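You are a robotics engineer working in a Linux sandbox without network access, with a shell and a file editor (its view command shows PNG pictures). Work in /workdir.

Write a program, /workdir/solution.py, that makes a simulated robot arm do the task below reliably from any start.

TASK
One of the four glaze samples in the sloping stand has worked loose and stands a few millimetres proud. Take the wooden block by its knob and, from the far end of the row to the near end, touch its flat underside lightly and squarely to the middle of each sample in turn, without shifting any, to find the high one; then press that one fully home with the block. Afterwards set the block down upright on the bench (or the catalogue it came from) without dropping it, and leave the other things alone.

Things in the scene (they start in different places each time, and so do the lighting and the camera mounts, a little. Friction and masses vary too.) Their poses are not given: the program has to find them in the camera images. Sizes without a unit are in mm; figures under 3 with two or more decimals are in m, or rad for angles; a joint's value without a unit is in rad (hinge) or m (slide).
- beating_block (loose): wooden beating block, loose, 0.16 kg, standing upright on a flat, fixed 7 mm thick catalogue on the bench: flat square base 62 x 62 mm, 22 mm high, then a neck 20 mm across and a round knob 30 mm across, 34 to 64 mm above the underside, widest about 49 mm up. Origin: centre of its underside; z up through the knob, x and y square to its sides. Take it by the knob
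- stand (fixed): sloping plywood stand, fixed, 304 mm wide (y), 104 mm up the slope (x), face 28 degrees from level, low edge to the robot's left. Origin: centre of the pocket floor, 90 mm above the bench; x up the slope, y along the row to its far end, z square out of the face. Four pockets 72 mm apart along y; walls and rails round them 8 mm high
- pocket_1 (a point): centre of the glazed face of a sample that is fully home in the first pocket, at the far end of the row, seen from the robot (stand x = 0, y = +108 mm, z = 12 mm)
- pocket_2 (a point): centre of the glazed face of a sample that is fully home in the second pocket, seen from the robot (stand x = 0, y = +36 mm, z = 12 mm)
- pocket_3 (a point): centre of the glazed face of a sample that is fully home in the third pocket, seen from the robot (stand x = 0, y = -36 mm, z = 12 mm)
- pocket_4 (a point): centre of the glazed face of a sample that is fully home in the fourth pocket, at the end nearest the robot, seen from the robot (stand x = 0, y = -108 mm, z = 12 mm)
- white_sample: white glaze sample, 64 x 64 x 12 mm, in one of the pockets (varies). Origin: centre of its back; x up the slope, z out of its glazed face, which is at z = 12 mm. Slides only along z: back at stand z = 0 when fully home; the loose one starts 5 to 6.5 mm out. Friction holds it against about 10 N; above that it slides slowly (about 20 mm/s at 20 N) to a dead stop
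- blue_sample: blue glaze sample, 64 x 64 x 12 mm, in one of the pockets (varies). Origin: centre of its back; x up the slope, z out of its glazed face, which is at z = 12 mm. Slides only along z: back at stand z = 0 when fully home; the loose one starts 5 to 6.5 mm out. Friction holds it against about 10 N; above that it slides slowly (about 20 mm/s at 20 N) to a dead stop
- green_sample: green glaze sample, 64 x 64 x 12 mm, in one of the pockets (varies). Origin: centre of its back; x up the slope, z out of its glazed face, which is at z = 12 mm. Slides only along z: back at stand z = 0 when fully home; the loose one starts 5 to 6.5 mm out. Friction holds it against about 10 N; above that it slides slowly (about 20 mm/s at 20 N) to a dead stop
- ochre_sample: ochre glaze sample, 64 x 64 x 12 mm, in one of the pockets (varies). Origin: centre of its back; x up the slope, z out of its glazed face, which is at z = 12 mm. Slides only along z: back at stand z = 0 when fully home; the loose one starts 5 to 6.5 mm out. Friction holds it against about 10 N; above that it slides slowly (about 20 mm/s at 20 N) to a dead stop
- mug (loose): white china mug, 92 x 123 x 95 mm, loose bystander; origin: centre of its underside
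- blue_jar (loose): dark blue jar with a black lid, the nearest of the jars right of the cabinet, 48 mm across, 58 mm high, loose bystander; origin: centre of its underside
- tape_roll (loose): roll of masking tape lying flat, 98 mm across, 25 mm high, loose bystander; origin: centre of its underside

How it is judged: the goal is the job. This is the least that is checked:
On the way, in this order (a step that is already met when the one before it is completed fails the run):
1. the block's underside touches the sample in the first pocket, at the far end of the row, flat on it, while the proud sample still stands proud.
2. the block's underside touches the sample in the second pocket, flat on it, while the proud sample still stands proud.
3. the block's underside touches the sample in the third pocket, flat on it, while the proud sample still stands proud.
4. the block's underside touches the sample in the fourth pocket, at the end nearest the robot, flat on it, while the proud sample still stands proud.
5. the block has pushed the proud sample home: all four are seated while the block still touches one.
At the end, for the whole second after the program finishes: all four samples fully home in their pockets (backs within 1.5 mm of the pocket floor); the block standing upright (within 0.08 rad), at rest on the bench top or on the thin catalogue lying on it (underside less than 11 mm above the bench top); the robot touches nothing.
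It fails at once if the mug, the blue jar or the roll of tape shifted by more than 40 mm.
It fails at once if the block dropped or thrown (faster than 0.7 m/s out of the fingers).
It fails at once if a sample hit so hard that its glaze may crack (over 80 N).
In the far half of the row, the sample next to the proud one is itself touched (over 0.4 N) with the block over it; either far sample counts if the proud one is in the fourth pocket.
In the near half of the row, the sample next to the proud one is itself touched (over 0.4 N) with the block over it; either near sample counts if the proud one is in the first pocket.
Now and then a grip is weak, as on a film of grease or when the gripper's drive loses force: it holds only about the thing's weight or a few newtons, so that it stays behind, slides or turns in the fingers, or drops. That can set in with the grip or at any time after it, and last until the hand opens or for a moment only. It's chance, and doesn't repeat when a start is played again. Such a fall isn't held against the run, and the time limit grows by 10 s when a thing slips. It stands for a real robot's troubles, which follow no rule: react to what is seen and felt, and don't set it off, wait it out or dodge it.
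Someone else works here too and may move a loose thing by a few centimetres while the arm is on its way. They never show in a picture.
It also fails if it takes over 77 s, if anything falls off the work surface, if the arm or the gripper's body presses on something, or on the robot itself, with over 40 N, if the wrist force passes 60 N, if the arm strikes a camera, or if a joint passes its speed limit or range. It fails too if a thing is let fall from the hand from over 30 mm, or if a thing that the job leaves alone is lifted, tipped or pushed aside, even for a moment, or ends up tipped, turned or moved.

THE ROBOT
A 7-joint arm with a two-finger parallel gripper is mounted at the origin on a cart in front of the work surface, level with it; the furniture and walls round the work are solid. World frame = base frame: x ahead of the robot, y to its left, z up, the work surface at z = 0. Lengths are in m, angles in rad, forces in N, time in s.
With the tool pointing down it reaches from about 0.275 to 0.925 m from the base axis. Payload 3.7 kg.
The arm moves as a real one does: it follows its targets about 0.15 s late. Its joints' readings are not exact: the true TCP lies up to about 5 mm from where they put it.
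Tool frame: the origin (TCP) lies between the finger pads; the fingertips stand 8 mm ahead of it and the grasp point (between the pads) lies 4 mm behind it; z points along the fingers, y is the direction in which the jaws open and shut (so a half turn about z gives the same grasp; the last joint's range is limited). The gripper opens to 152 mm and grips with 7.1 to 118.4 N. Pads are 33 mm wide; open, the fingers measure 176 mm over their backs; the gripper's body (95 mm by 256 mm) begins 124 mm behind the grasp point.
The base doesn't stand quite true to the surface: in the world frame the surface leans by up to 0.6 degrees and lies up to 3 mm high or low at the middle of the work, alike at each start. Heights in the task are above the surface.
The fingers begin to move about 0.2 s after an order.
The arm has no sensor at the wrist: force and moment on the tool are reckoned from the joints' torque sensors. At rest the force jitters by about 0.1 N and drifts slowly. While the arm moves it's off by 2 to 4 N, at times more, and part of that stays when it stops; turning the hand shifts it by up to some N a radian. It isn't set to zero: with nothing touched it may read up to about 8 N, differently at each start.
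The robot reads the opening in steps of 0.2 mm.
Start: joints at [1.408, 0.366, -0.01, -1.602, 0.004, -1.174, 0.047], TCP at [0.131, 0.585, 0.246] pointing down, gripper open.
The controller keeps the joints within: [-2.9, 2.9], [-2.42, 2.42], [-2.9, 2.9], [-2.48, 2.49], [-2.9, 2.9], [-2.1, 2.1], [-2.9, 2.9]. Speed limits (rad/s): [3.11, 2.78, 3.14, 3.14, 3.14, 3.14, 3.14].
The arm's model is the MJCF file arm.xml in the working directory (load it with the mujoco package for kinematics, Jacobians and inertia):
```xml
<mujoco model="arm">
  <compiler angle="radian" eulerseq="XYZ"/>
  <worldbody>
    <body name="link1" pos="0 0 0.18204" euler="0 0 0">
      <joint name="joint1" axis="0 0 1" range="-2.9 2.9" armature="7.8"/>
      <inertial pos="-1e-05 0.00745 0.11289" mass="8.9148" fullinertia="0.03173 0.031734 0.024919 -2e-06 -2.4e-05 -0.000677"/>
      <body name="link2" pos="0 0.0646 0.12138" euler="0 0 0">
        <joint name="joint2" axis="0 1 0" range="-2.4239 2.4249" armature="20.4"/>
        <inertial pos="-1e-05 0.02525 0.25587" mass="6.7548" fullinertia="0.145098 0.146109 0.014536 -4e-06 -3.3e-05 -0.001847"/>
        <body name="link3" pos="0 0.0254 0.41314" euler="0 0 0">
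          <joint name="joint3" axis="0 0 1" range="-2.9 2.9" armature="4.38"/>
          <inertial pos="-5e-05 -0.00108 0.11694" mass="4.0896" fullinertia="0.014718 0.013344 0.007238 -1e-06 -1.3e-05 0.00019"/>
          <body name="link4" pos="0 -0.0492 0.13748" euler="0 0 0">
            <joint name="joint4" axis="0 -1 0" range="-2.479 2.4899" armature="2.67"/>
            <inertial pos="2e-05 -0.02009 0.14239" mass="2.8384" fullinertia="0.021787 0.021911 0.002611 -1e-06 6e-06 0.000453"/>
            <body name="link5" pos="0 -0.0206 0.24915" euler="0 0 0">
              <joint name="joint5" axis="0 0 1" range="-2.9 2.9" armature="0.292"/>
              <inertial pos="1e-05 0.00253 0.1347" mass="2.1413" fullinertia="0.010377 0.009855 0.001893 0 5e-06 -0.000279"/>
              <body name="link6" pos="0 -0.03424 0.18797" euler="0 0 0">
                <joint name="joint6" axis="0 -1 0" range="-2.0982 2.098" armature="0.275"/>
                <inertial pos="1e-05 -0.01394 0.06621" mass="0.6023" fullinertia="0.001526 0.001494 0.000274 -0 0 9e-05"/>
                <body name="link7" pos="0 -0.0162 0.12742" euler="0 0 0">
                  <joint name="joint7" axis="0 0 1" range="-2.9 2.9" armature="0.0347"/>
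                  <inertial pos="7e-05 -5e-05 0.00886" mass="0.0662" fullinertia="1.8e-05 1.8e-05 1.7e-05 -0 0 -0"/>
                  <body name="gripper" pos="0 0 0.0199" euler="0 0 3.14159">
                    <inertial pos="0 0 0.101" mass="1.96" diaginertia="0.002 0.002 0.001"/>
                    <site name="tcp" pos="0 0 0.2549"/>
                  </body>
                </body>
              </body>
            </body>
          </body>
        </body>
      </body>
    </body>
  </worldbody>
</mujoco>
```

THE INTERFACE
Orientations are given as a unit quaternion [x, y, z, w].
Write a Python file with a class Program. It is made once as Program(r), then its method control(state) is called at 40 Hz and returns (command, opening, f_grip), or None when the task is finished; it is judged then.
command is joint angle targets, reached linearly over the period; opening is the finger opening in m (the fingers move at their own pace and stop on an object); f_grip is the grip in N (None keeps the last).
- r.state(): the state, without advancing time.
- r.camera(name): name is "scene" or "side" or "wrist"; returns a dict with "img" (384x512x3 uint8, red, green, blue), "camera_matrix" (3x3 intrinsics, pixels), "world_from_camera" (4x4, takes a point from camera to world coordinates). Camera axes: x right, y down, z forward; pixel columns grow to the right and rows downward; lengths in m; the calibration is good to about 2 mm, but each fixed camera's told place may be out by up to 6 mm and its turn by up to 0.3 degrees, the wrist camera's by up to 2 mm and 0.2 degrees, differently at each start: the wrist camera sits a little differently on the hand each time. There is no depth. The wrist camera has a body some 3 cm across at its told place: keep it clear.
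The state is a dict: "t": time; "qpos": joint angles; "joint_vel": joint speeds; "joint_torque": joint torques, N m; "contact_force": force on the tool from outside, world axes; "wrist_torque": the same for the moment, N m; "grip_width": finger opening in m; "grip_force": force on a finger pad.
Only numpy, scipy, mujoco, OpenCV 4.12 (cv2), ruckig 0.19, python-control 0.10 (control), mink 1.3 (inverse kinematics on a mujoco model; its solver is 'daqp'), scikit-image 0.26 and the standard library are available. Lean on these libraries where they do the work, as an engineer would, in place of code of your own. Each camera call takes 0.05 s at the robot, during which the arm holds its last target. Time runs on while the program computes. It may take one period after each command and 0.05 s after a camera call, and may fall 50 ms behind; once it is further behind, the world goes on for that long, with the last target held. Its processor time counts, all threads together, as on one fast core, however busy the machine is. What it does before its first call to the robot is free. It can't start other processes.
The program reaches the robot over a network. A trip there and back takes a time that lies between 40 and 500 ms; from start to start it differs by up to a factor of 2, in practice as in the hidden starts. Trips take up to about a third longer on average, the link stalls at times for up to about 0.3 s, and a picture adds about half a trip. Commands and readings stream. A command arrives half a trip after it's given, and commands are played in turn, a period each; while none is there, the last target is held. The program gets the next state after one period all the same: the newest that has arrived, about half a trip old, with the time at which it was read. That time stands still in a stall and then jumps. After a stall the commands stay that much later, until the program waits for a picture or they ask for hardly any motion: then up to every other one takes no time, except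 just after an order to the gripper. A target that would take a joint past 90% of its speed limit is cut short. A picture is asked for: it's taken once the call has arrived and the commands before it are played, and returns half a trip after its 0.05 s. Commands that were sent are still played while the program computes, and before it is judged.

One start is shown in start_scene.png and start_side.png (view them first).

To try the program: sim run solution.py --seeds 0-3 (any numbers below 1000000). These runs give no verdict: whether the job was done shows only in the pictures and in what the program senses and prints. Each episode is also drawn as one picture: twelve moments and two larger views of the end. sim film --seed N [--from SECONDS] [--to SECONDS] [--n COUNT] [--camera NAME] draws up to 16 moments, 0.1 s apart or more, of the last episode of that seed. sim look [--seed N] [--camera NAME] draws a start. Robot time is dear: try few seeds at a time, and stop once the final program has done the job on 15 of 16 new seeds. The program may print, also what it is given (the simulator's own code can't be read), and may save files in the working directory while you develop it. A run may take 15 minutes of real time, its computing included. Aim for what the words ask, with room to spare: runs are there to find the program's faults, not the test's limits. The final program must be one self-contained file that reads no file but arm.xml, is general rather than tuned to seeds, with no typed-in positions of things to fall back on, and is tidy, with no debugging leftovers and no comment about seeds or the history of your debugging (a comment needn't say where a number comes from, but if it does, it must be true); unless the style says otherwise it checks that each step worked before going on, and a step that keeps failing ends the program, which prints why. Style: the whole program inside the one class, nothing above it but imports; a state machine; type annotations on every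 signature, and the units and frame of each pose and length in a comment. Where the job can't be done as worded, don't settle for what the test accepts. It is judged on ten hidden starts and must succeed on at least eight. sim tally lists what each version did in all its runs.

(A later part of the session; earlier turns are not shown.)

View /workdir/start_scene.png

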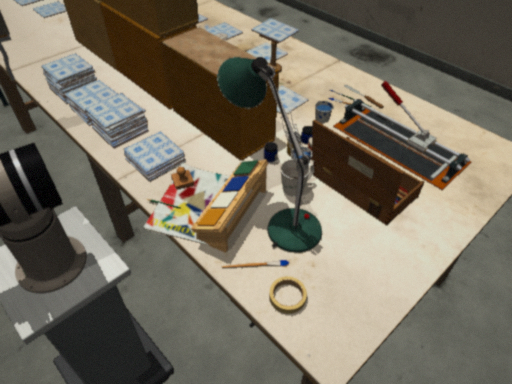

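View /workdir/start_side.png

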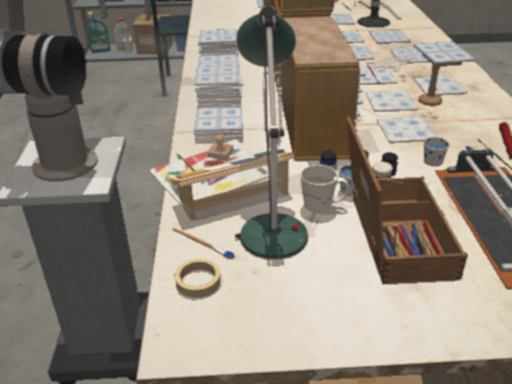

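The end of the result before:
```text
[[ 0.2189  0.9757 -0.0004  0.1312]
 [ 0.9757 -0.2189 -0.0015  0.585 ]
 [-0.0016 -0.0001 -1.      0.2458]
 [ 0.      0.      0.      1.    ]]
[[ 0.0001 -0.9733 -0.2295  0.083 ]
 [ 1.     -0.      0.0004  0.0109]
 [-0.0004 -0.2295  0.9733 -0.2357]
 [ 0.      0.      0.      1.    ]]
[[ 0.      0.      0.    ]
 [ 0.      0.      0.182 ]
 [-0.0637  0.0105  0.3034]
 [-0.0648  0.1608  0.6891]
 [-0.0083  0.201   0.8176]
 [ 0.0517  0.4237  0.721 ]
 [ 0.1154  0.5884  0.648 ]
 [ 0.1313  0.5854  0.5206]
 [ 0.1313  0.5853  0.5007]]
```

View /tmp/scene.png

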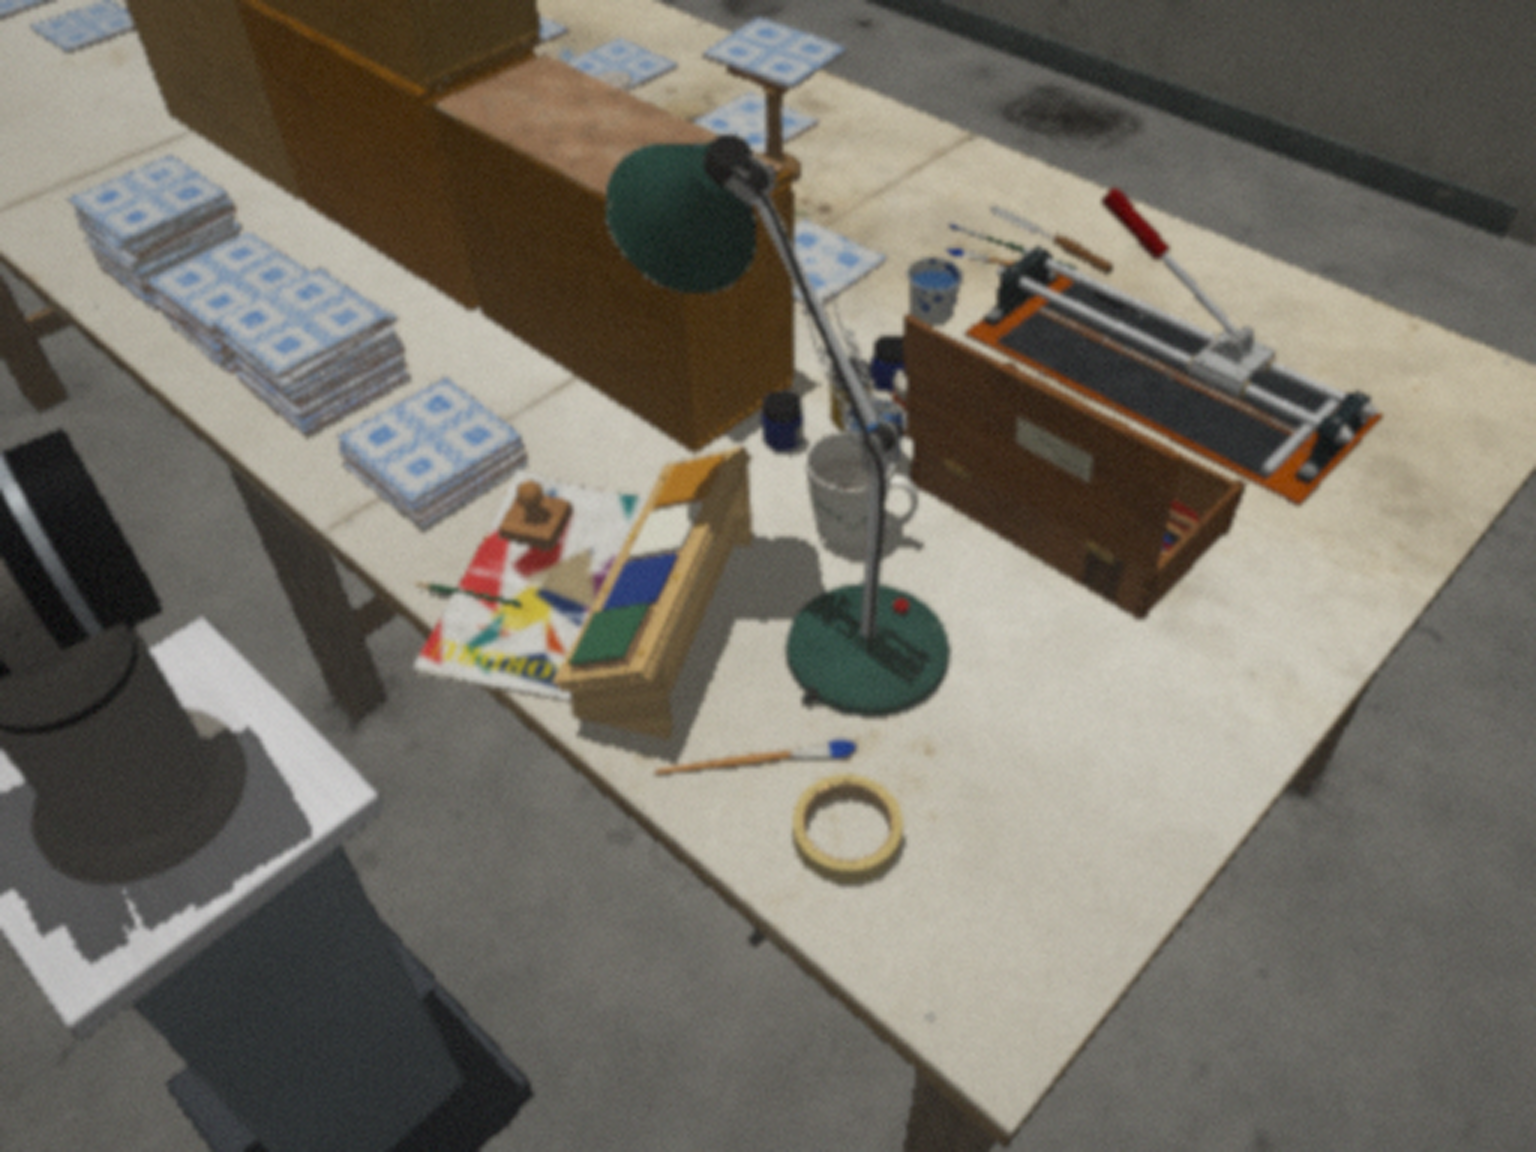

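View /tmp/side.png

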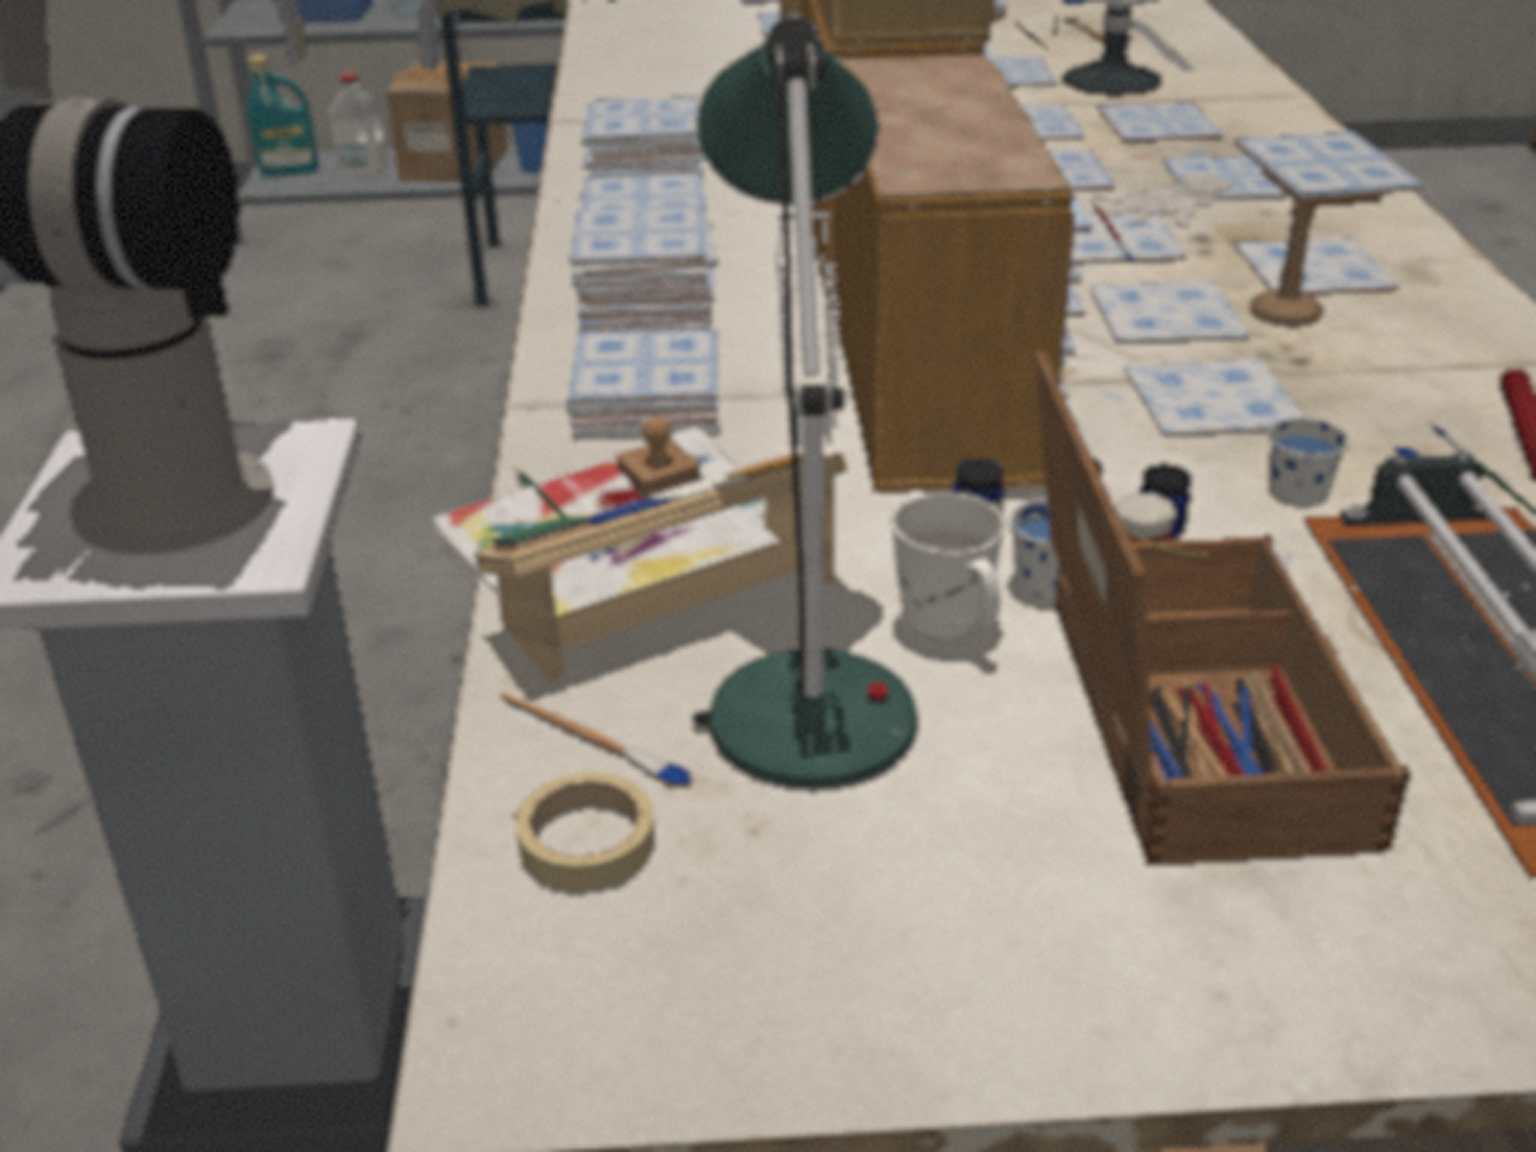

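```bash
cd /workdir/dev; python -c "
from u import *
d=pickle.load(open(glob.glob('p0_*.pkl')[0],'rb'))
A,B=d['scene'],d['side']
f=lambda p:((p[0]+.5)/3-.5,(p[1]+.5)/3-.5)
for n,a,b in [('shade rim c',(682,217),(788,125)),('lamp top',(728,158),(793,40)),('elbow',(880,435),(818,398)),('lampbase',(868,645),(813,712)),('cab near bottom',(695,447),(877,488)),('cab top far',(795,168),(1070,192)),('cab top back',(535,55),(985,55)),('knob',(530,494),(657,431)),('green',(610,635),(535,530)),('ochre',(692,480),(770,468)),('mug top',(845,462),(947,520)),('jar',(783,403),(979,470)),('tile',(524,440),(718,395)),('tile2',(420,497),(570,398)),('tile3',(397,322),(714,258))]:
  p=tri(ray(A,*f(a)),ray(B,*f(b)));print(n,p,proj(A,p)-f(a))
print(onz(A,*f((438,103)),.29),onz(B,*f((877,195)),.29))
for a in [(418,665),(522,478),(640,497),(560,700),(420,587),(520,603)]: print(onz(A,*f(a),.007))
"
```

```text
shade rim c [ 0.5791 -0.1512  0.4005] [-0.1083  0.8602]
lamp top [ 0.5783 -0.2126  0.4803] [-0.0502  0.35  ]
elbow [ 0.5824 -0.3764  0.2842] [-0.0777  0.5909]
lampbase [ 0.578  -0.3807  0.0139] [-0.0152  0.1813]
cab near bottom [ 0.6685 -0.0409  0.0106] [-0.083   0.7695]
cab top far [ 0.8249 -0.0562  0.304 ] [-0.1861  1.2258]
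cab top back [0.826  0.3725 0.2943] [-0.0511  0.5452]
knob [ 0.4622 -0.0048  0.0608] [-0.0366  0.3661]
green [ 0.3664 -0.2483  0.1087] [-0.05    0.5425]
ochre [ 0.5616 -0.1541  0.1036] [-0.1079  1.0508]
mug top [ 0.6988 -0.2429  0.0951] [ 0.025  -0.1959]
jar [ 0.7518 -0.104   0.0616] [-0.0613  0.4892]
tile [0.5215 0.0806 0.0501] [ 0.0194 -0.1852]
tile2 [0.3784 0.0777 0.0592] [-0.1066  1.1802]
tile3 [0.5264 0.3129 0.0969] [ 0.0382 -0.4172]
[0.6815 0.3737 0.29  ] [ 0.6637 -0.0191  0.29  ]
[ 0.2607 -0.0625  0.007 ]
[0.504  0.0739 0.007 ]
[ 0.5738 -0.0494  0.007 ]
[ 0.3287 -0.2008  0.007 ]
[0.3246 0.0224 0.007 ]
[ 0.3819 -0.0736  0.007 ]
```

```bash
cd /workdir; mkdir -p dev/looks; for s in $(seq 0 23); do p=$(sim look --seed $s | awk '{print $2}'); cp $p dev/looks/s$s.png; done; cd dev; python -c "
from u import *
I=[cv2.resize(cv2.imread(f'looks/s{i}.png')[125:265,120:320],None,fx=2.2,fy=2.2,interpolation=cv2.INTER_CUBIC) for i in range(24)]
cv2.imwrite('/tmp/a.png',np.vstack([np.hstack(I[4*k:4*k+4]) for k in range(6)]))"
```

View /tmp/a.png

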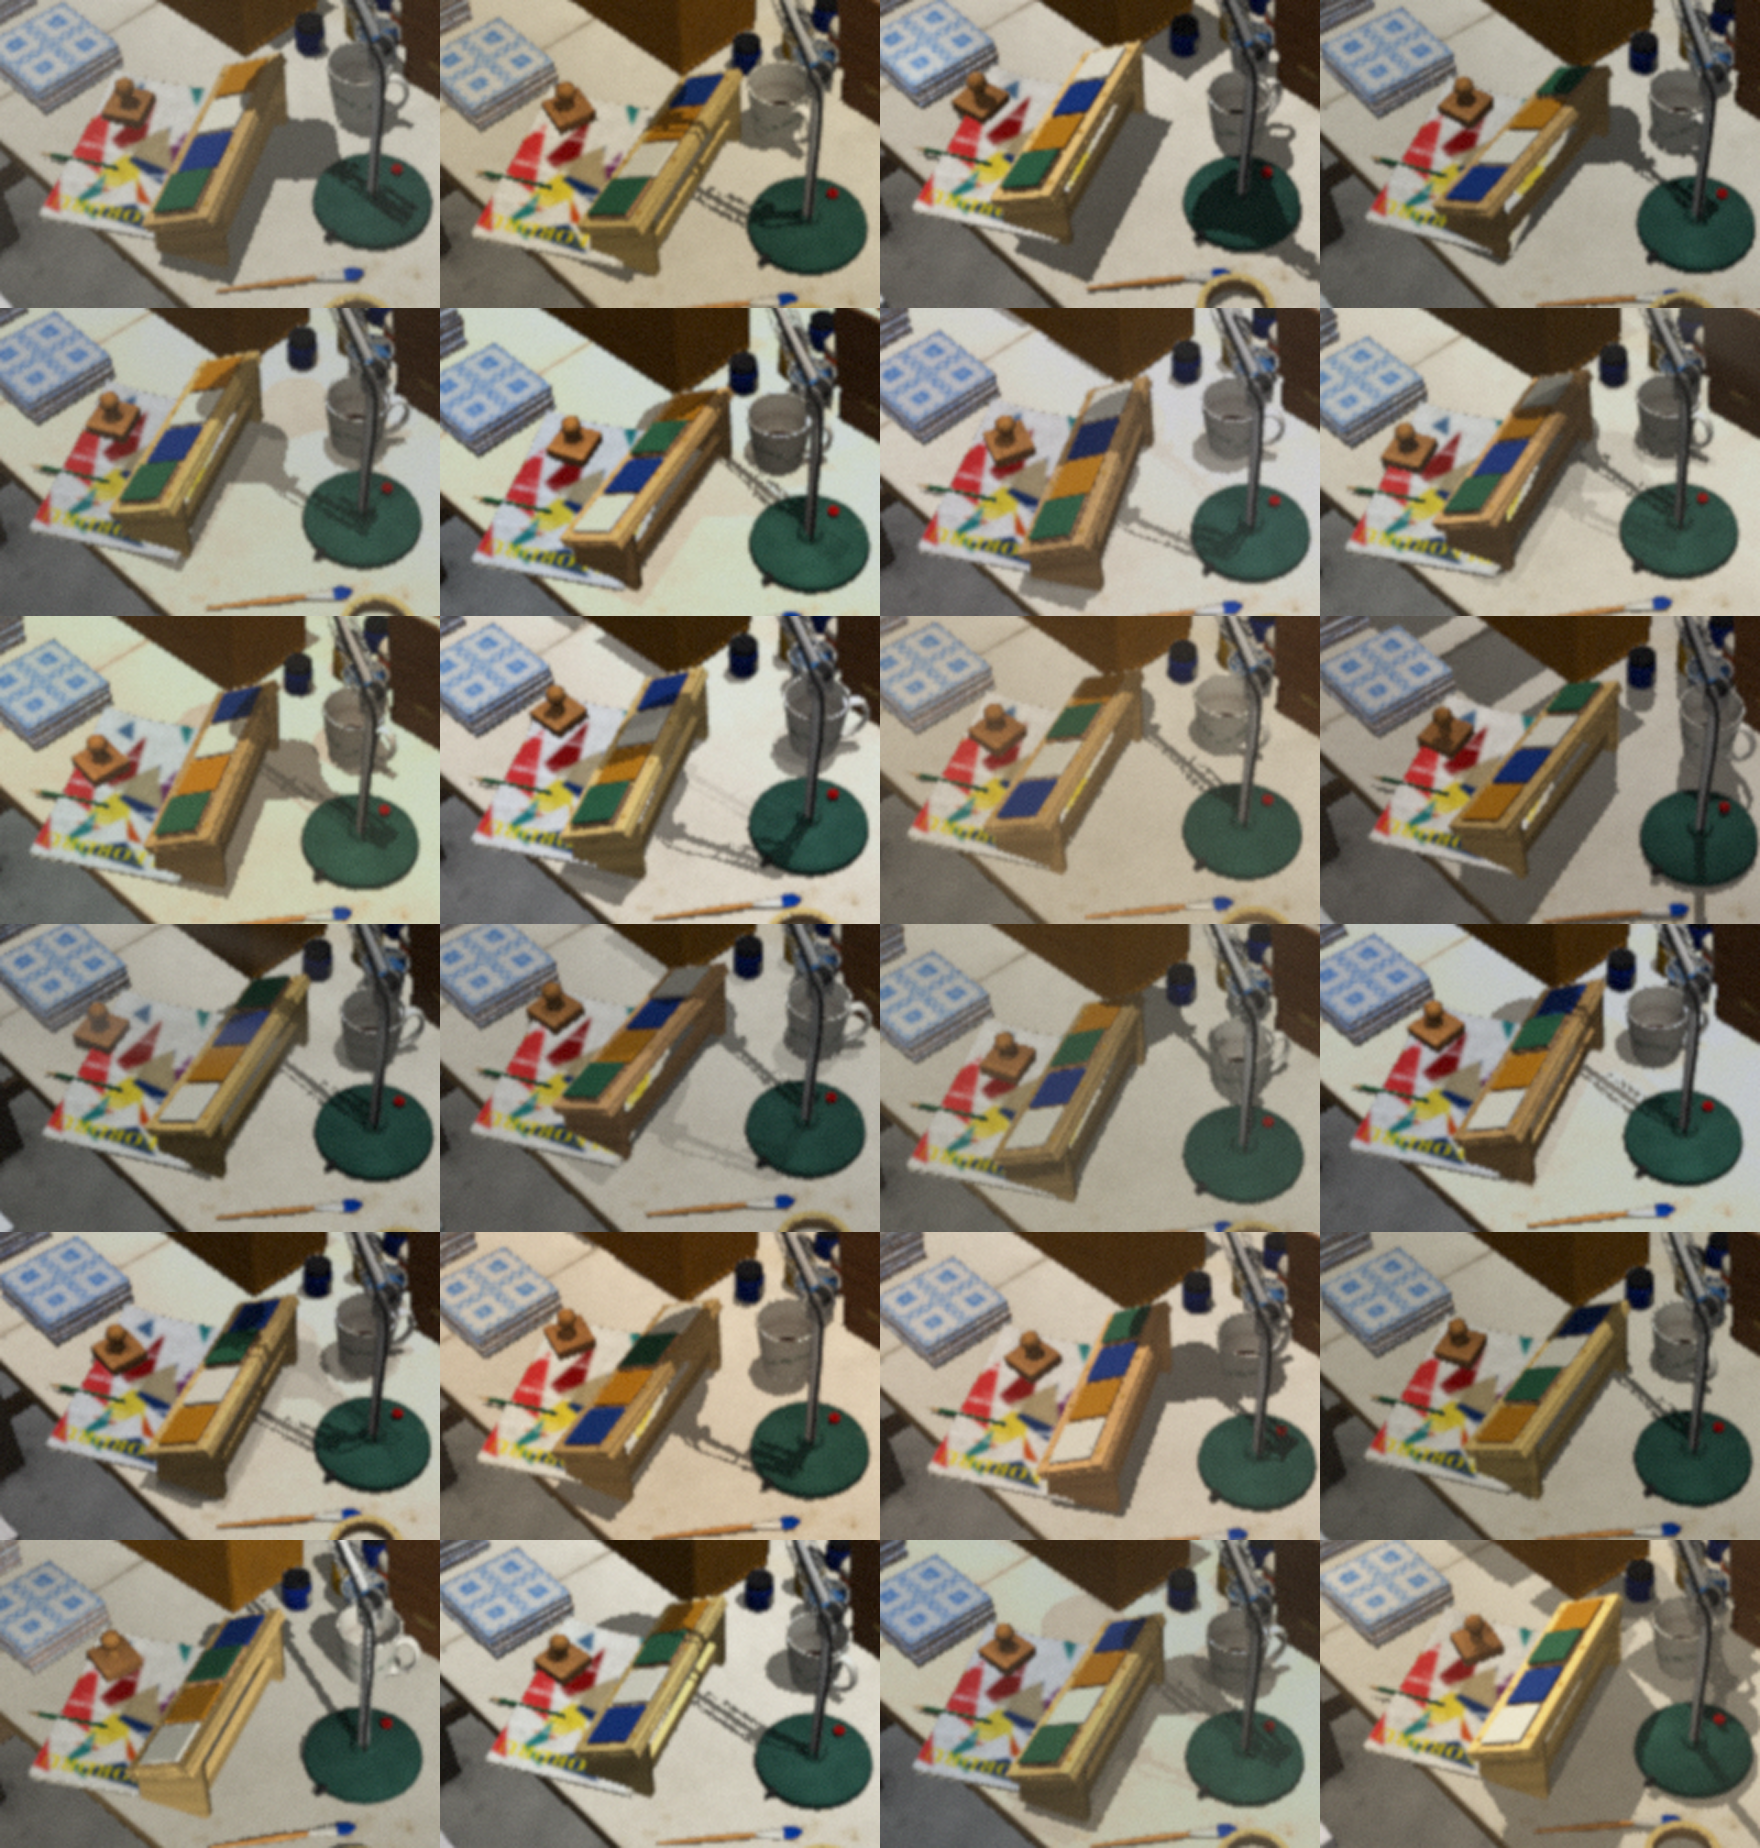

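```bash
cd /workdir/dev; cat > cal.py <<'E'
from u import *
d=pickle.load(open(glob.glob('p0_*.pkl')[0],'rb'));A=d['scene']
g0=cv2.cvtColor(A['img'],cv2.COLOR_RGB2GRAY)
up=lambda g:cv2.resize(g,None,fx=2,fy=2,interpolation=cv2.INTER_CUBIC)
s=cv2.SIFT_create(contrastThreshold=.02);k0,d0=s.detectAndCompute(up(g0),None)
out=[]
for i in range(24):
    im=cv2.imread(f'looks/s{i}.png')[:,:,::-1].copy()
    k,dk=s.detectAndCompute(up(cv2.cvtColor(im,cv2.COLOR_RGB2GRAY)),None)
    M=[a for a,b in cv2.BFMatcher().knnMatch(d0,dk,k=2) if a.distance<.75*b.distance]
    p0=np.array([k0[a.queryIdx].pt for a in M])/2-.25;p=np.array([k[a.trainIdx].pt for a in M])/2-.25
    H,inl=cv2.findHomography(p,p0,cv2.RANSAC,1.0)
    out.append(dict(A,img=cv2.warpPerspective(im,H,(512,384))))
pickle.dump(out,open('looks.pkl','wb'))
E
python cal.py; cat > coarse.py <<'E'
from u import *
import itertools,time
def classes(img):
    f=cv2.GaussianBlur(img,(0,0),.7).astype(np.float32)+4
    br=f.reshape(-1,3)[::7]; s=br.sum(1); w=np.median(br[s>np.percentile(s,80)],0)
    f=f/(w/w.mean())**.5
    rg=np.log(f[...,0]/f[...,1]); gb=np.log(f[...,1]/f[...,2])
    ramp=lambda x,a,b:np.clip((x-a)/(b-a),0,1)
    return np.stack([ramp(-gb,.2,.4)*ramp(-rg,-.1,0.05),ramp(-rg,.15,.35)*ramp(gb,0,.15),ramp(gb,.55,.85)*ramp(rg,.15,.3)*ramp(rg,.8,.6),ramp(np.hypot(rg,gb-.08),.35,.2)],-1),rg,gb
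def find(c):
    C,rg,gb=classes(c['img'])
    X,Y=np.meshgrid(np.arange(.2,.9,.004),np.arange(-.6,.6,.004))
    P=np.stack([X,Y,X*0+.1006],-1);uv=proj(c,P).astype(np.float32)
    M=cv2.blur(cv2.remap(C,uv,None,cv2.INTER_LINEAR),(11,11))
    iy,ix=np.nonzero(M[...,0]>.4*M[...,0].max())
    best=(-1,)
    for yaw in np.radians(np.arange(-60,61,2)):
        u=np.array([np.cos(yaw),np.sin(yaw)])*.072/.004
        k=np.arange(-3,4)
        S=np.sqrt(cv2.remap(M,(ix[:,None]+k*u[0]).astype(np.float32),(iy[:,None]+k*u[1]).astype(np.float32),cv2.INTER_LINEAR).clip(0))
        for p in itertools.permutations(range(4)):
            sc=np.prod([S[:,3+p[j]-p[0],j] for j in range(4)],0);i=sc.argmax()
            if sc[i]>best[0]: best=(sc[i],P[iy[i],ix[i],:2]+u*.004*(1.5-p[0]),yaw,p)
    return best,rg,gb
if __name__=='__main__':
  L=pickle.load(open('looks.pkl','rb'));R=[];I=[]
  for c in L:
    t=time.time();b,rg,gb=find(c);R.append([*b[1],b[2]])
    im=cv2.resize(c['img'][125:265,120:320,::-1],None,fx=2,fy=2);col=[]
    for j in range(4):
        uv=proj(c,[*(b[1]+.072*(b[3][j]-1.5)*np.array([np.cos(b[2]),np.sin(b[2])])),.1006]);col+=[rg[int(uv[1]),int(uv[0])],gb[int(uv[1]),int(uv[0])]]
        cv2.circle(im,tuple(((uv-[120,125])*2).astype(int)),2,(0,0,255),-1)
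    print('%.2f'%b[0],b[1],round(np.degrees(b[2])),np.round(col,2),'%.2f'%(time.time()-t));I.append(im)
  np.save('stands',R);cv2.imwrite('/tmp/a.png',np.vstack([np.hstack(I[4*k:4*k+4]) for k in range(6)]))
E
python coarse.py
```

View /tmp/a.png

```text
0.76 [ 0.4684 -0.1922] 26 [-0.33 -0.62 -0.46  0.23  0.35  0.93 -0.01  0.04] 0.03
0.80 [ 0.4933 -0.1894] 18 [-0.68 -0.79 -0.62  0.28  0.38  1.08  0.01  0.07] 0.02
0.80 [ 0.4706 -0.1535] 22 [-0.66 -0.8  -0.68  0.27  0.38  1.34  0.    0.03] 0.02
0.76 [ 0.4667 -0.1546] 18 [-0.69 -0.79 -0.65  0.25  0.39  1.25 -0.01  0.04] 0.02
0.73 [ 0.4769 -0.1454] 24 [-0.3  -0.65 -0.48  0.27  0.39  1.   -0.    0.05] 0.02
0.75 [ 0.4906 -0.1701] 16 [-0.59 -0.81 -0.68  0.32  0.45  1.34 -0.01  0.06] 0.02
0.85 [ 0.4682 -0.1809] 28 [-0.19 -0.59 -0.53  0.25  0.39  1.06  0.02  0.04] 0.02
0.67 [ 0.4902 -0.1569] 18 [-0.36 -0.73 -0.51  0.25  0.37  0.99  0.    0.06] 0.02
0.79 [ 0.4926 -0.1827] 28 [-0.29 -0.6  -0.44  0.27  0.43  1.07 -0.02  0.08] 0.02
0.83 [ 0.4693 -0.1679] 24 [-0.57 -0.86 -0.72  0.3   0.4   1.26  0.01  0.04] 0.02
0.23 [ 0.4601 -0.1555] 22 [-0.18 -0.51 -0.34  0.25  0.29  0.55  0.01  0.07] 0.02
0.82 [ 0.4778 -0.1637] 20 [-0.7  -0.85 -0.67  0.3   0.4   1.3   0.01  0.04] 0.02
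0.60 [ 0.4906 -0.1895] 22 [-0.13 -0.41 -0.61  0.25  0.35  0.84 -0.01  0.03] 0.02
0.76 [ 0.4894 -0.1539] 16 [-0.73 -0.83 -0.74  0.28  0.39  1.24  0.01  0.04] 0.02
0.67 [ 0.4724 -0.1602] 26 [-0.2  -0.56 -0.39  0.23  0.35  0.84  0.01  0.06] 0.02
0.79 [ 0.4893 -0.1799] 24 [-0.57 -0.84 -0.68  0.29  0.43  1.37  0.02  0.05] 0.02
0.79 [ 0.4733 -0.1919] 24 [-0.61 -0.74 -0.69  0.27  0.41  1.35  0.03  0.03] 0.02
0.80 [ 0.4641 -0.1635] 22 [-0.63 -0.75 -0.61  0.28  0.42  1.37  0.04  0.08] 0.02
0.76 [ 0.4808 -0.182 ] 30 [-0.35 -0.67 -0.51  0.25  0.37  1.09  0.02  0.05] 0.02
0.76 [ 0.4905 -0.1809] 20 [-0.82 -0.77 -0.67  0.31  0.4   1.41  0.    0.05] 0.02
0.80 [ 0.4759 -0.1925] 22 [-0.69 -0.76 -0.65  0.28  0.38  1.18 -0.01  0.05] 0.02
0.80 [ 0.4787 -0.1601] 24 [-0.73 -0.82 -0.67  0.26  0.41  1.15 -0.01  0.04] 0.02
0.72 [ 0.4665 -0.1929] 20 [-0.25 -0.6  -0.42  0.24  0.38  0.88 -0.02  0.05] 0.02
0.77 [ 0.4809 -0.1894] 24 [-0.41 -0.67 -0.53  0.28  0.36  1.16 -0.    0.04] 0.02
```

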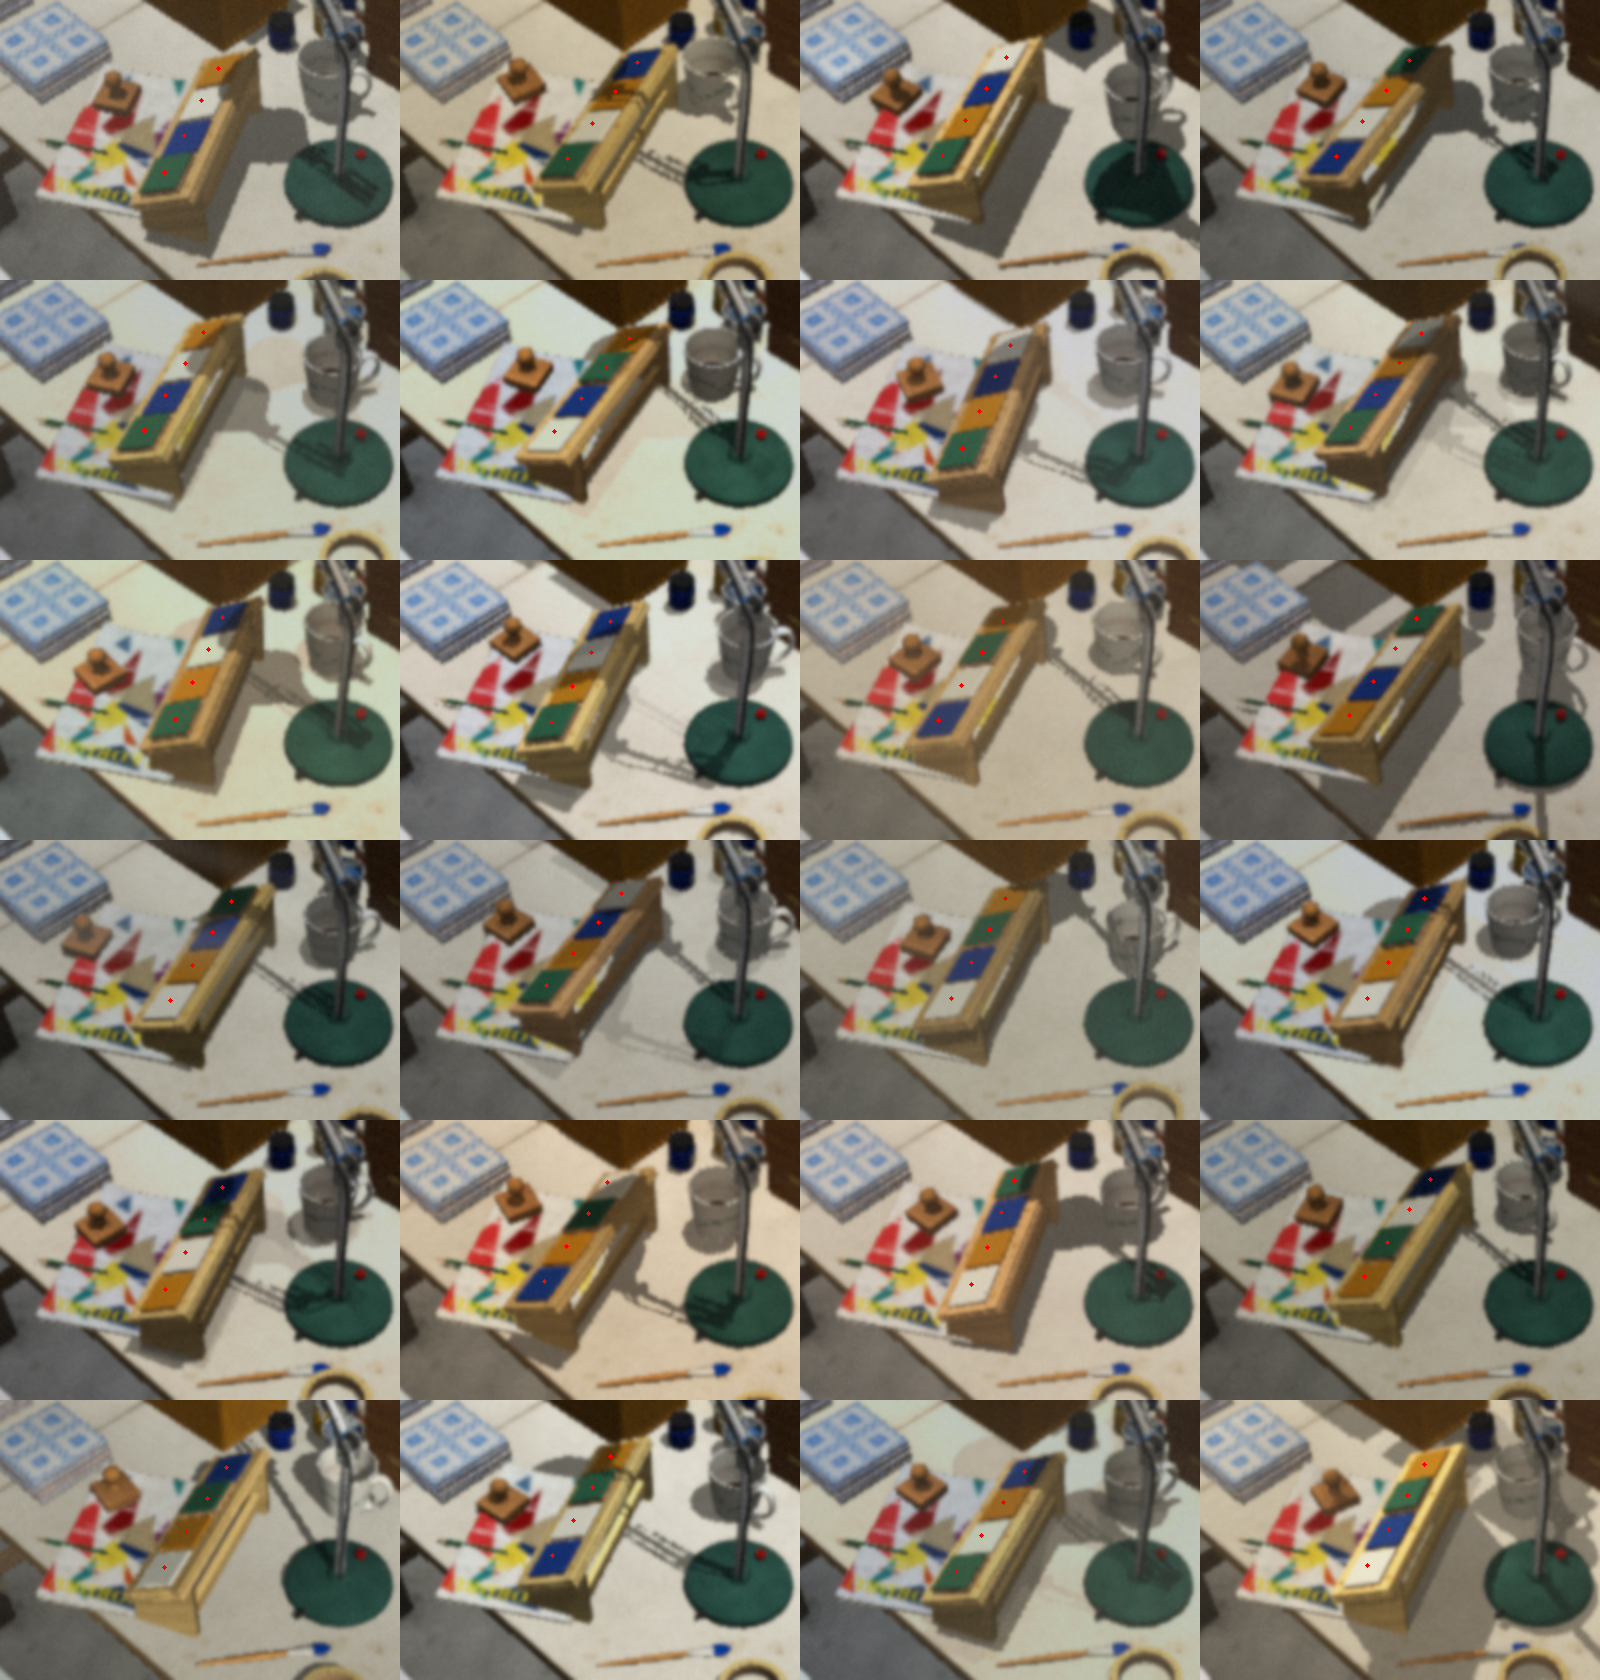

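```bash
cd /workdir/dev; cat > reach.py <<'E'
from u import *
from scipy.spatial.transform import Rotation as Ro
q0=np.array([1.408,0.366,-0.01,-1.602,0.004,-1.174,0.047])
lim=np.array([2.9,2.42,2.9,2.48,2.9,2.1,2.9])
def ik(T,q,n=60):
    q=q.copy();J=np.zeros((6,7))
    for _ in range(n):
        F=fk(q);mujoco.mj_comPos(m,dd);mujoco.mj_jacSite(m,dd,J[:3],J[3:],0)
        e=np.r_[T[:3,3]-F[:3,3],Ro.from_matrix(T[:3,:3]@F[:3,:3].T).as_rotvec()]
        J[:,2]=0
        dq=J.T@np.linalg.solve(J@J.T+1e-5*np.eye(6),e);q+=dq*min(1,.3/abs(dq).max())
    return q,np.linalg.norm(e)
def stand(x,y,a):
    s,c=np.sin(np.radians(28)),np.cos(np.radians(28));Y=np.array([np.cos(a),np.sin(a),0]);X=np.array([c*np.sin(a),-c*np.cos(a),s]);T=np.eye(4);T[:3,:3]=np.c_[X,Y,np.cross(X,Y)];T[:3,3]=[x,y,.1006];return T
g=np.mgrid[-1:1:5j,-1:1:13j,0:1:6j].reshape(3,-1).T
body=np.vstack([g*[.0475,.128,.09]*[1,1,-1]+[0,0,-.128],g*[.05,.05,-.27]+[0,0,-.2],g*[.018,.018,-.04]+[.083,.011,-.22]])
ax=np.array([0,-.0614,.08]);ax/=np.linalg.norm(ax);e1=np.array([1,0,0]);e2=np.cross(ax,e1)
lamp=np.array([np.array([.579,-.148,.397])+ax*h+r*(np.cos(t)*e1+np.sin(t)*e2) for h,r in [(0,.072),(0,.04),(.03,.06),(.06,.04),(.09,.025),(.12,.02)] for t in np.arange(0,6.28,.2)])
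def clear(T):
    P=body@T[:3,:3].T+T[:3,3]
    dl=np.linalg.norm(P[:,None]-lamp,axis=2).min()
    dc=np.linalg.norm(np.maximum(0,np.maximum([.662,-.055,0]-P,P-[.83,.9,.305])),axis=1).min()
    return dl,dc
def tool(S,y,h,phi):
    T=np.eye(4);x=np.array([np.sin(phi),np.cos(phi),0]);z=np.array([0,0,-1]);T[:3,:3]=np.c_[x,np.cross(z,x),z];T[:3,3]=[0,y,h];return S@T
if __name__=='__main__':
  St=[stand(x,y,np.radians(a)) for x in(.455,.5) for y in (-.145,-.2) for a in (15,31)]
  for phi in range(-90,181,15):
    C=[];Q=[]
    for S in St:
      for y in (.108,.036,-.036,-.108):
        for h in (.045,.075):
          T=tool(S,y,h,np.radians(phi));C.append(clear(T));qq=np.array([-.3,0,0,-2,0,-1.2,0.]);q,e=ik(T,qq);Q.append(q);assert e<1e-4
    print(phi,np.min(C,0),np.min(Q,0).round(2),np.max(Q,0).round(2))
E
python reach.py
```

```text
-90 [0.0307 0.    ] [-0.29 -0.08  0.   -2.63 -1.18 -0.88 -1.51] [ 0.27  0.45  0.   -1.93 -0.65 -0.35 -0.96]
-75 [0.0207 0.    ] [-0.29 -0.08  0.   -2.63 -1.18 -0.88 -1.24] [ 0.27  0.45  0.   -1.93 -0.65 -0.35 -0.7 ]
-60 [0.0035 0.    ] [-0.29 -0.08  0.   -2.63 -1.18 -0.88 -0.98] [ 0.27  0.45  0.   -1.93 -0.65 -0.35 -0.44]
-45 [0.0007 0.    ] [-0.29 -0.08  0.   -2.63 -1.18 -0.88 -0.72] [ 0.27  0.45  0.   -1.93 -0.65 -0.35 -0.18]
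-30 [0.0019 0.    ] [-0.29 -0.08  0.   -2.63 -1.18 -0.88 -0.46] [ 0.27  0.45  0.   -1.93 -0.65 -0.35  0.08]
-15 [0.0022 0.007 ] [-0.29 -0.08  0.   -2.63 -1.18 -0.88 -0.2 ] [ 0.27  0.45  0.   -1.93 -0.65 -0.35  0.35]
0 [0.0015 0.0243] [-0.29 -0.08  0.   -2.63 -1.18 -0.88  0.06] [ 0.27  0.45  0.   -1.93 -0.65 -0.35  0.61]
15 [0.0006 0.0278] [-0.29 -0.08  0.   -2.63 -1.18 -0.88  0.33] [ 0.27  0.45  0.   -1.93 -0.65 -0.35  0.87]
30 [0.0021 0.    ] [-0.29 -0.08  0.   -2.63 -1.18 -0.88  0.59] [ 0.27  0.45  0.   -1.93 -0.65 -0.35  1.13]
45 [0.0033 0.    ] [-0.29 -0.08  0.   -2.63 -1.18 -0.88  0.85] [ 0.27  0.45  0.   -1.93 -0.65 -0.35  1.39]
60 [0.0004 0.    ] [-0.29 -0.08  0.   -2.63 -1.18 -0.88  1.11] [ 0.27  0.45  0.   -1.93 -0.65 -0.35  1.65]
75 [0.0007 0.    ] [-0.29 -0.08  0.   -2.63 -1.18 -0.88  1.37] [ 0.27  0.45  0.   -1.93 -0.65 -0.35  1.92]
90 [0.0011 0.    ] [-0.29 -0.08  0.   -2.63 -1.18 -0.88  1.64] [ 0.27  0.45  0.   -1.93 -0.65 -0.35  2.18]
105 [0.0021 0.    ] [-0.29 -0.08  0.   -2.63 -1.18 -0.88  1.9 ] [ 0.27  0.45  0.   -1.93 -0.65 -0.35  2.44]
120 [0.0013 0.    ] [-0.29 -0.08  0.   -2.63 -1.18 -0.88  2.16] [ 0.27  0.45  0.   -1.93 -0.65 -0.35  2.7 ]
135 [0.0007 0.    ] [-0.29 -0.08  0.   -2.63 -1.18 -0.88  2.42] [ 0.27  0.45  0.   -1.93 -0.65 -0.35  2.96]
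150 [0.0019 0.    ] [-0.29 -0.08  0.   -2.63 -1.18 -0.88  2.68] [ 0.27  0.45  0.   -1.93 -0.65 -0.35  3.23]
165 [0.0022 0.007 ] [-0.29 -0.08  0.   -2.63 -1.18 -0.88  2.94] [ 0.27  0.45  0.   -1.93 -0.65 -0.35  3.49]
180 [0.0015 0.0243] [-0.29 -0.08  0.   -2.63 -1.18 -0.88  3.21] [ 0.27  0.45  0.   -1.93 -0.65 -0.35  3.75]
```

```bash
cd /workdir/dev; cat > r2.py <<'E'
from reach import *
St=[stand(x,y,np.radians(a)) for x in(.455,.5) for y in (-.145,-.2) for a in (15,31)]
for lean in (0,15):
  L=np.eye(4);L[:3,:3]=Ro.from_rotvec([np.radians(lean),0,0]).as_matrix()
  for q3 in (0.5,0,-.4,-.7,-1,-1.3):
    C=[];Q=[];E=[]
    for S in St:
      for y in (.108,.036,-.036,-.108):
        for h in (.045,.075):
          T=tool(S,y,h,0)@L;C.append(clear(T));qq=np.array([-q3,0,q3,-2,-.5,-1.,0.]);q,e=ik(T,qq);Q.append(q);E.append(e)
    print(lean,q3,T[:3,2].round(2),'%.0e'%max(E),np.min(C,0),np.min(Q,0).round(2),np.max(Q,0).round(2))
E
python r2.py
cat > p1.py <<'E'
import numpy as np, pickle, time, mujoco, mink
from scipy.spatial.transform import Rotation as Ro
class Program:
    def __init__(s,r):
        s.m=mujoco.MjModel.from_xml_path('arm.xml');s.c=mink.Configuration(s.m)
        s.ft=mink.FrameTask('tcp','site',1.,.3);s.pt=mink.PostureTask(s.m,[0,0,.05,0,0,0,0])
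        s.r=r;s.g=s.run();s.log=[];s.pics=[]
    def move(s,p,R,dur,q3):
        T=s.c.get_transform_frame_to_world('tcp','site').as_matrix();w=Ro.from_matrix(R@T[:3,:3].T).as_rotvec();n=int(dur*40);a=s.c.q[2]
        for i in range(1,n+21):
            u=min(1,i/n);u=u**3*(10-15*u+6*u*u);G=np.eye(4);G[:3,3]=T[:3,3]+u*(p-T[:3,3]);G[:3,:3]=Ro.from_rotvec(w*u).as_matrix()@T[:3,:3]
            s.ft.set_target(mink.SE3.from_matrix(G));s.pt.set_target(np.array([0,0,a+u*(q3-a),0,0,0,0]))
            for k in range(2): s.c.integrate_inplace(mink.solve_ik(s.c,[s.ft,s.pt],1,'daqp',damping=1e-8),1)
            yield
    def snap(s,*n):
        for c in n: s.pics.append(dict(s.r.camera(c),name=c,q=s.r.state()['qpos']))
    def run(s):
        s.c.update(s.st['qpos']);s.o=.152
        s.snap('scene')
        D=np.diag([1.,-1,-1]);E=lambda *a:Ro.from_euler('ZXY',a,degrees=True).as_matrix()@D
        yield from s.move(np.array([.38,.25,.24]),E(30,0,0),2,-.6)
        yield from s.move(np.array([.43,.03,.19]),E(0,0,0),2,-1)
        s.snap('scene','side','wrist')
        yield from s.move(np.array([.45,-.08,.21]),E(22,-40,0),2,-1)
        s.snap('scene','side','wrist')
        s.o=.07
        yield from s.move(np.array([.45,.0,.13]),E(22,-12,0),2,-1)
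        s.snap('scene','side','wrist')
        s.o=.03
        yield from s.move(np.array([.43,.05,.15]),E(90,0,0),2,-1)
        s.snap('scene','side','wrist')
        pickle.dump((s.pics,s.log),open('/workdir/dev/p1_%d.pkl'%(time.time()*100),'wb'))
    def control(s,st):
        s.st=st
        try: next(s.g)
        except StopIteration: return None
        s.log.append((st,s.c.q.copy()))
        return s.c.q,s.o,20
E
python -c "
from reach import *
D=np.diag([1.,-1,-1]);E=lambda *a:Ro.from_euler('ZXY',a,degrees=True).as_matrix()@D
for p,R in [([.43,.03,.19],E(0,0,0)),([.45,-.08,.21],E(22,-40,0)),([.44,-.025,.2],E(11,-20,0)),([.45,.0,.13],E(22,-12,0)),([.43,.05,.15],E(90,0,0))]:
  T=np.eye(4);T[:3,3]=p;T[:3,:3]=R;print(R[:,2],clear(T),ik(T,np.array([1,0,-1,-2,-.5,-1.,0.])))"
```

```text
0 0.5 [ 0.24 -0.4  -0.88] 7e-16 [0.0015 0.0243] [-0.77 -0.17  0.5  -2.7  -1.15 -0.99 -0.02] [-0.16  0.4   0.5  -2.03 -0.71 -0.33  0.67]
0 0 [ 0.24 -0.4  -0.88] 5e-16 [0.0015 0.0243] [-0.29 -0.08  0.   -2.63 -1.18 -0.88  0.06] [ 0.27  0.45  0.   -1.93 -0.65 -0.35  0.61]
0 -0.4 [ 0.24 -0.4  -0.88] 7e-16 [0.0015 0.0243] [ 0.11 -0.01 -0.4  -2.56 -1.13 -0.8   0.  ] [ 0.61  0.56 -0.4  -1.85 -0.41 -0.32  0.55]
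0 -0.7 [ 0.24 -0.4  -0.88] 6e-16 [0.0015 0.0243] [ 0.43  0.05 -0.7  -2.52 -1.   -0.77 -0.34] [ 0.9   0.69 -0.7  -1.78 -0.09 -0.25  0.44]
0 -1 [ 0.24 -0.4  -0.88] 8e-16 [0.0015 0.0243] [ 0.68  0.16 -1.   -2.47 -0.7  -0.79 -0.93] [ 1.14  0.88 -1.   -1.71  0.43 -0.18  0.21]
0 -1.3 [ 0.24 -0.4  -0.88] 8e-16 [0.0015 0.0243] [ 0.72 -0.53 -1.3  -2.49 -1.07 -1.25 -1.79] [ 2.    1.12 -1.3  -1.66  1.06 -0.39  0.83]
15 0.5 [ 0.12 -0.19 -0.97] 4e-16 [0.0011 0.0243] [-0.87 -0.11  0.5  -2.47 -0.53 -0.95 -0.76] [-0.32  0.39  0.5  -1.92 -0.18 -0.55  0.19]
15 0 [ 0.12 -0.19 -0.97] 5e-16 [0.0011 0.0243] [-0.4  -0.02  0.   -2.39 -0.35 -0.9  -0.74] [ 0.1   0.44  0.   -1.81 -0.23 -0.55 -0.01]
15 -0.4 [ 0.12 -0.19 -0.97] 6e-16 [0.0011 0.0243] [-0.02  0.05 -0.4  -2.31 -0.28 -0.88 -0.85] [ 0.42  0.54 -0.4  -1.72 -0.   -0.54 -0.13]
15 -0.7 [ 0.12 -0.19 -0.97] 6e-16 [0.0011 0.0243] [ 0.24  0.12 -0.7  -2.26 -0.18 -0.91 -1.08] [ 0.63  0.67 -0.7  -1.66  0.29 -0.55 -0.21]
15 -1 [ 0.12 -0.19 -0.97] 8e-16 [0.0011 0.0243] [ 0.41  0.26 -1.   -2.21  0.06 -0.99 -1.42] [ 0.85  0.84 -1.   -1.6   0.64 -0.58 -0.42]
15 -1.3 [ 0.12 -0.19 -0.97] 7e-16 [0.0011 0.0243] [ 0.48  0.54 -1.3  -2.14  0.54 -1.15 -1.84] [ 0.92  1.06 -1.3  -1.56  0.98 -0.73 -0.93]
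[ 0.  0. -1.] (np.float64(0.04581833708152309), np.float64(0.16788686666919486)) (array([ 0.8907,  0.4877, -1.    , -1.8867,  0.478 , -1.0297, -0.3123]), np.float64(7.38898111022348e-16))
[ 0.2408 -0.596  -0.766 ] (np.float64(0.05383708770927421), np.float64(0.18290731196678964)) (array([ 1.2575,  0.5714, -1.    , -2.1643, -0.3787, -0.6481,  0.2658]), np.float64(3.5005658180915283e-16))
[ 0.0653 -0.3357 -0.9397] (np.float64(0.04762894195574502), np.float64(0.17041565256416538)) (array([ 1.0844,  0.5169, -1.    , -1.954 ,  0.1042, -0.8778, -0.1052]), np.float64(3.8501510329975023e-16))
[ 0.0779 -0.1928 -0.9781] (np.float64(0.07457596490099702), np.float64(0.132342288314311)) (array([ 0.9696,  0.6264, -1.    , -1.984 ,  0.4613, -0.7721, -0.6296]), np.float64(4.0433118635383696e-16))
[ 0.  0. -1.] (np.float64(0.11900732457489259), np.float64(0.10399999999999998)) (array([ 0.9062,  0.5695, -1.    , -1.9231,  0.5818, -0.9715, -1.9392]), np.float64(4.0053709487069576e-16))
```

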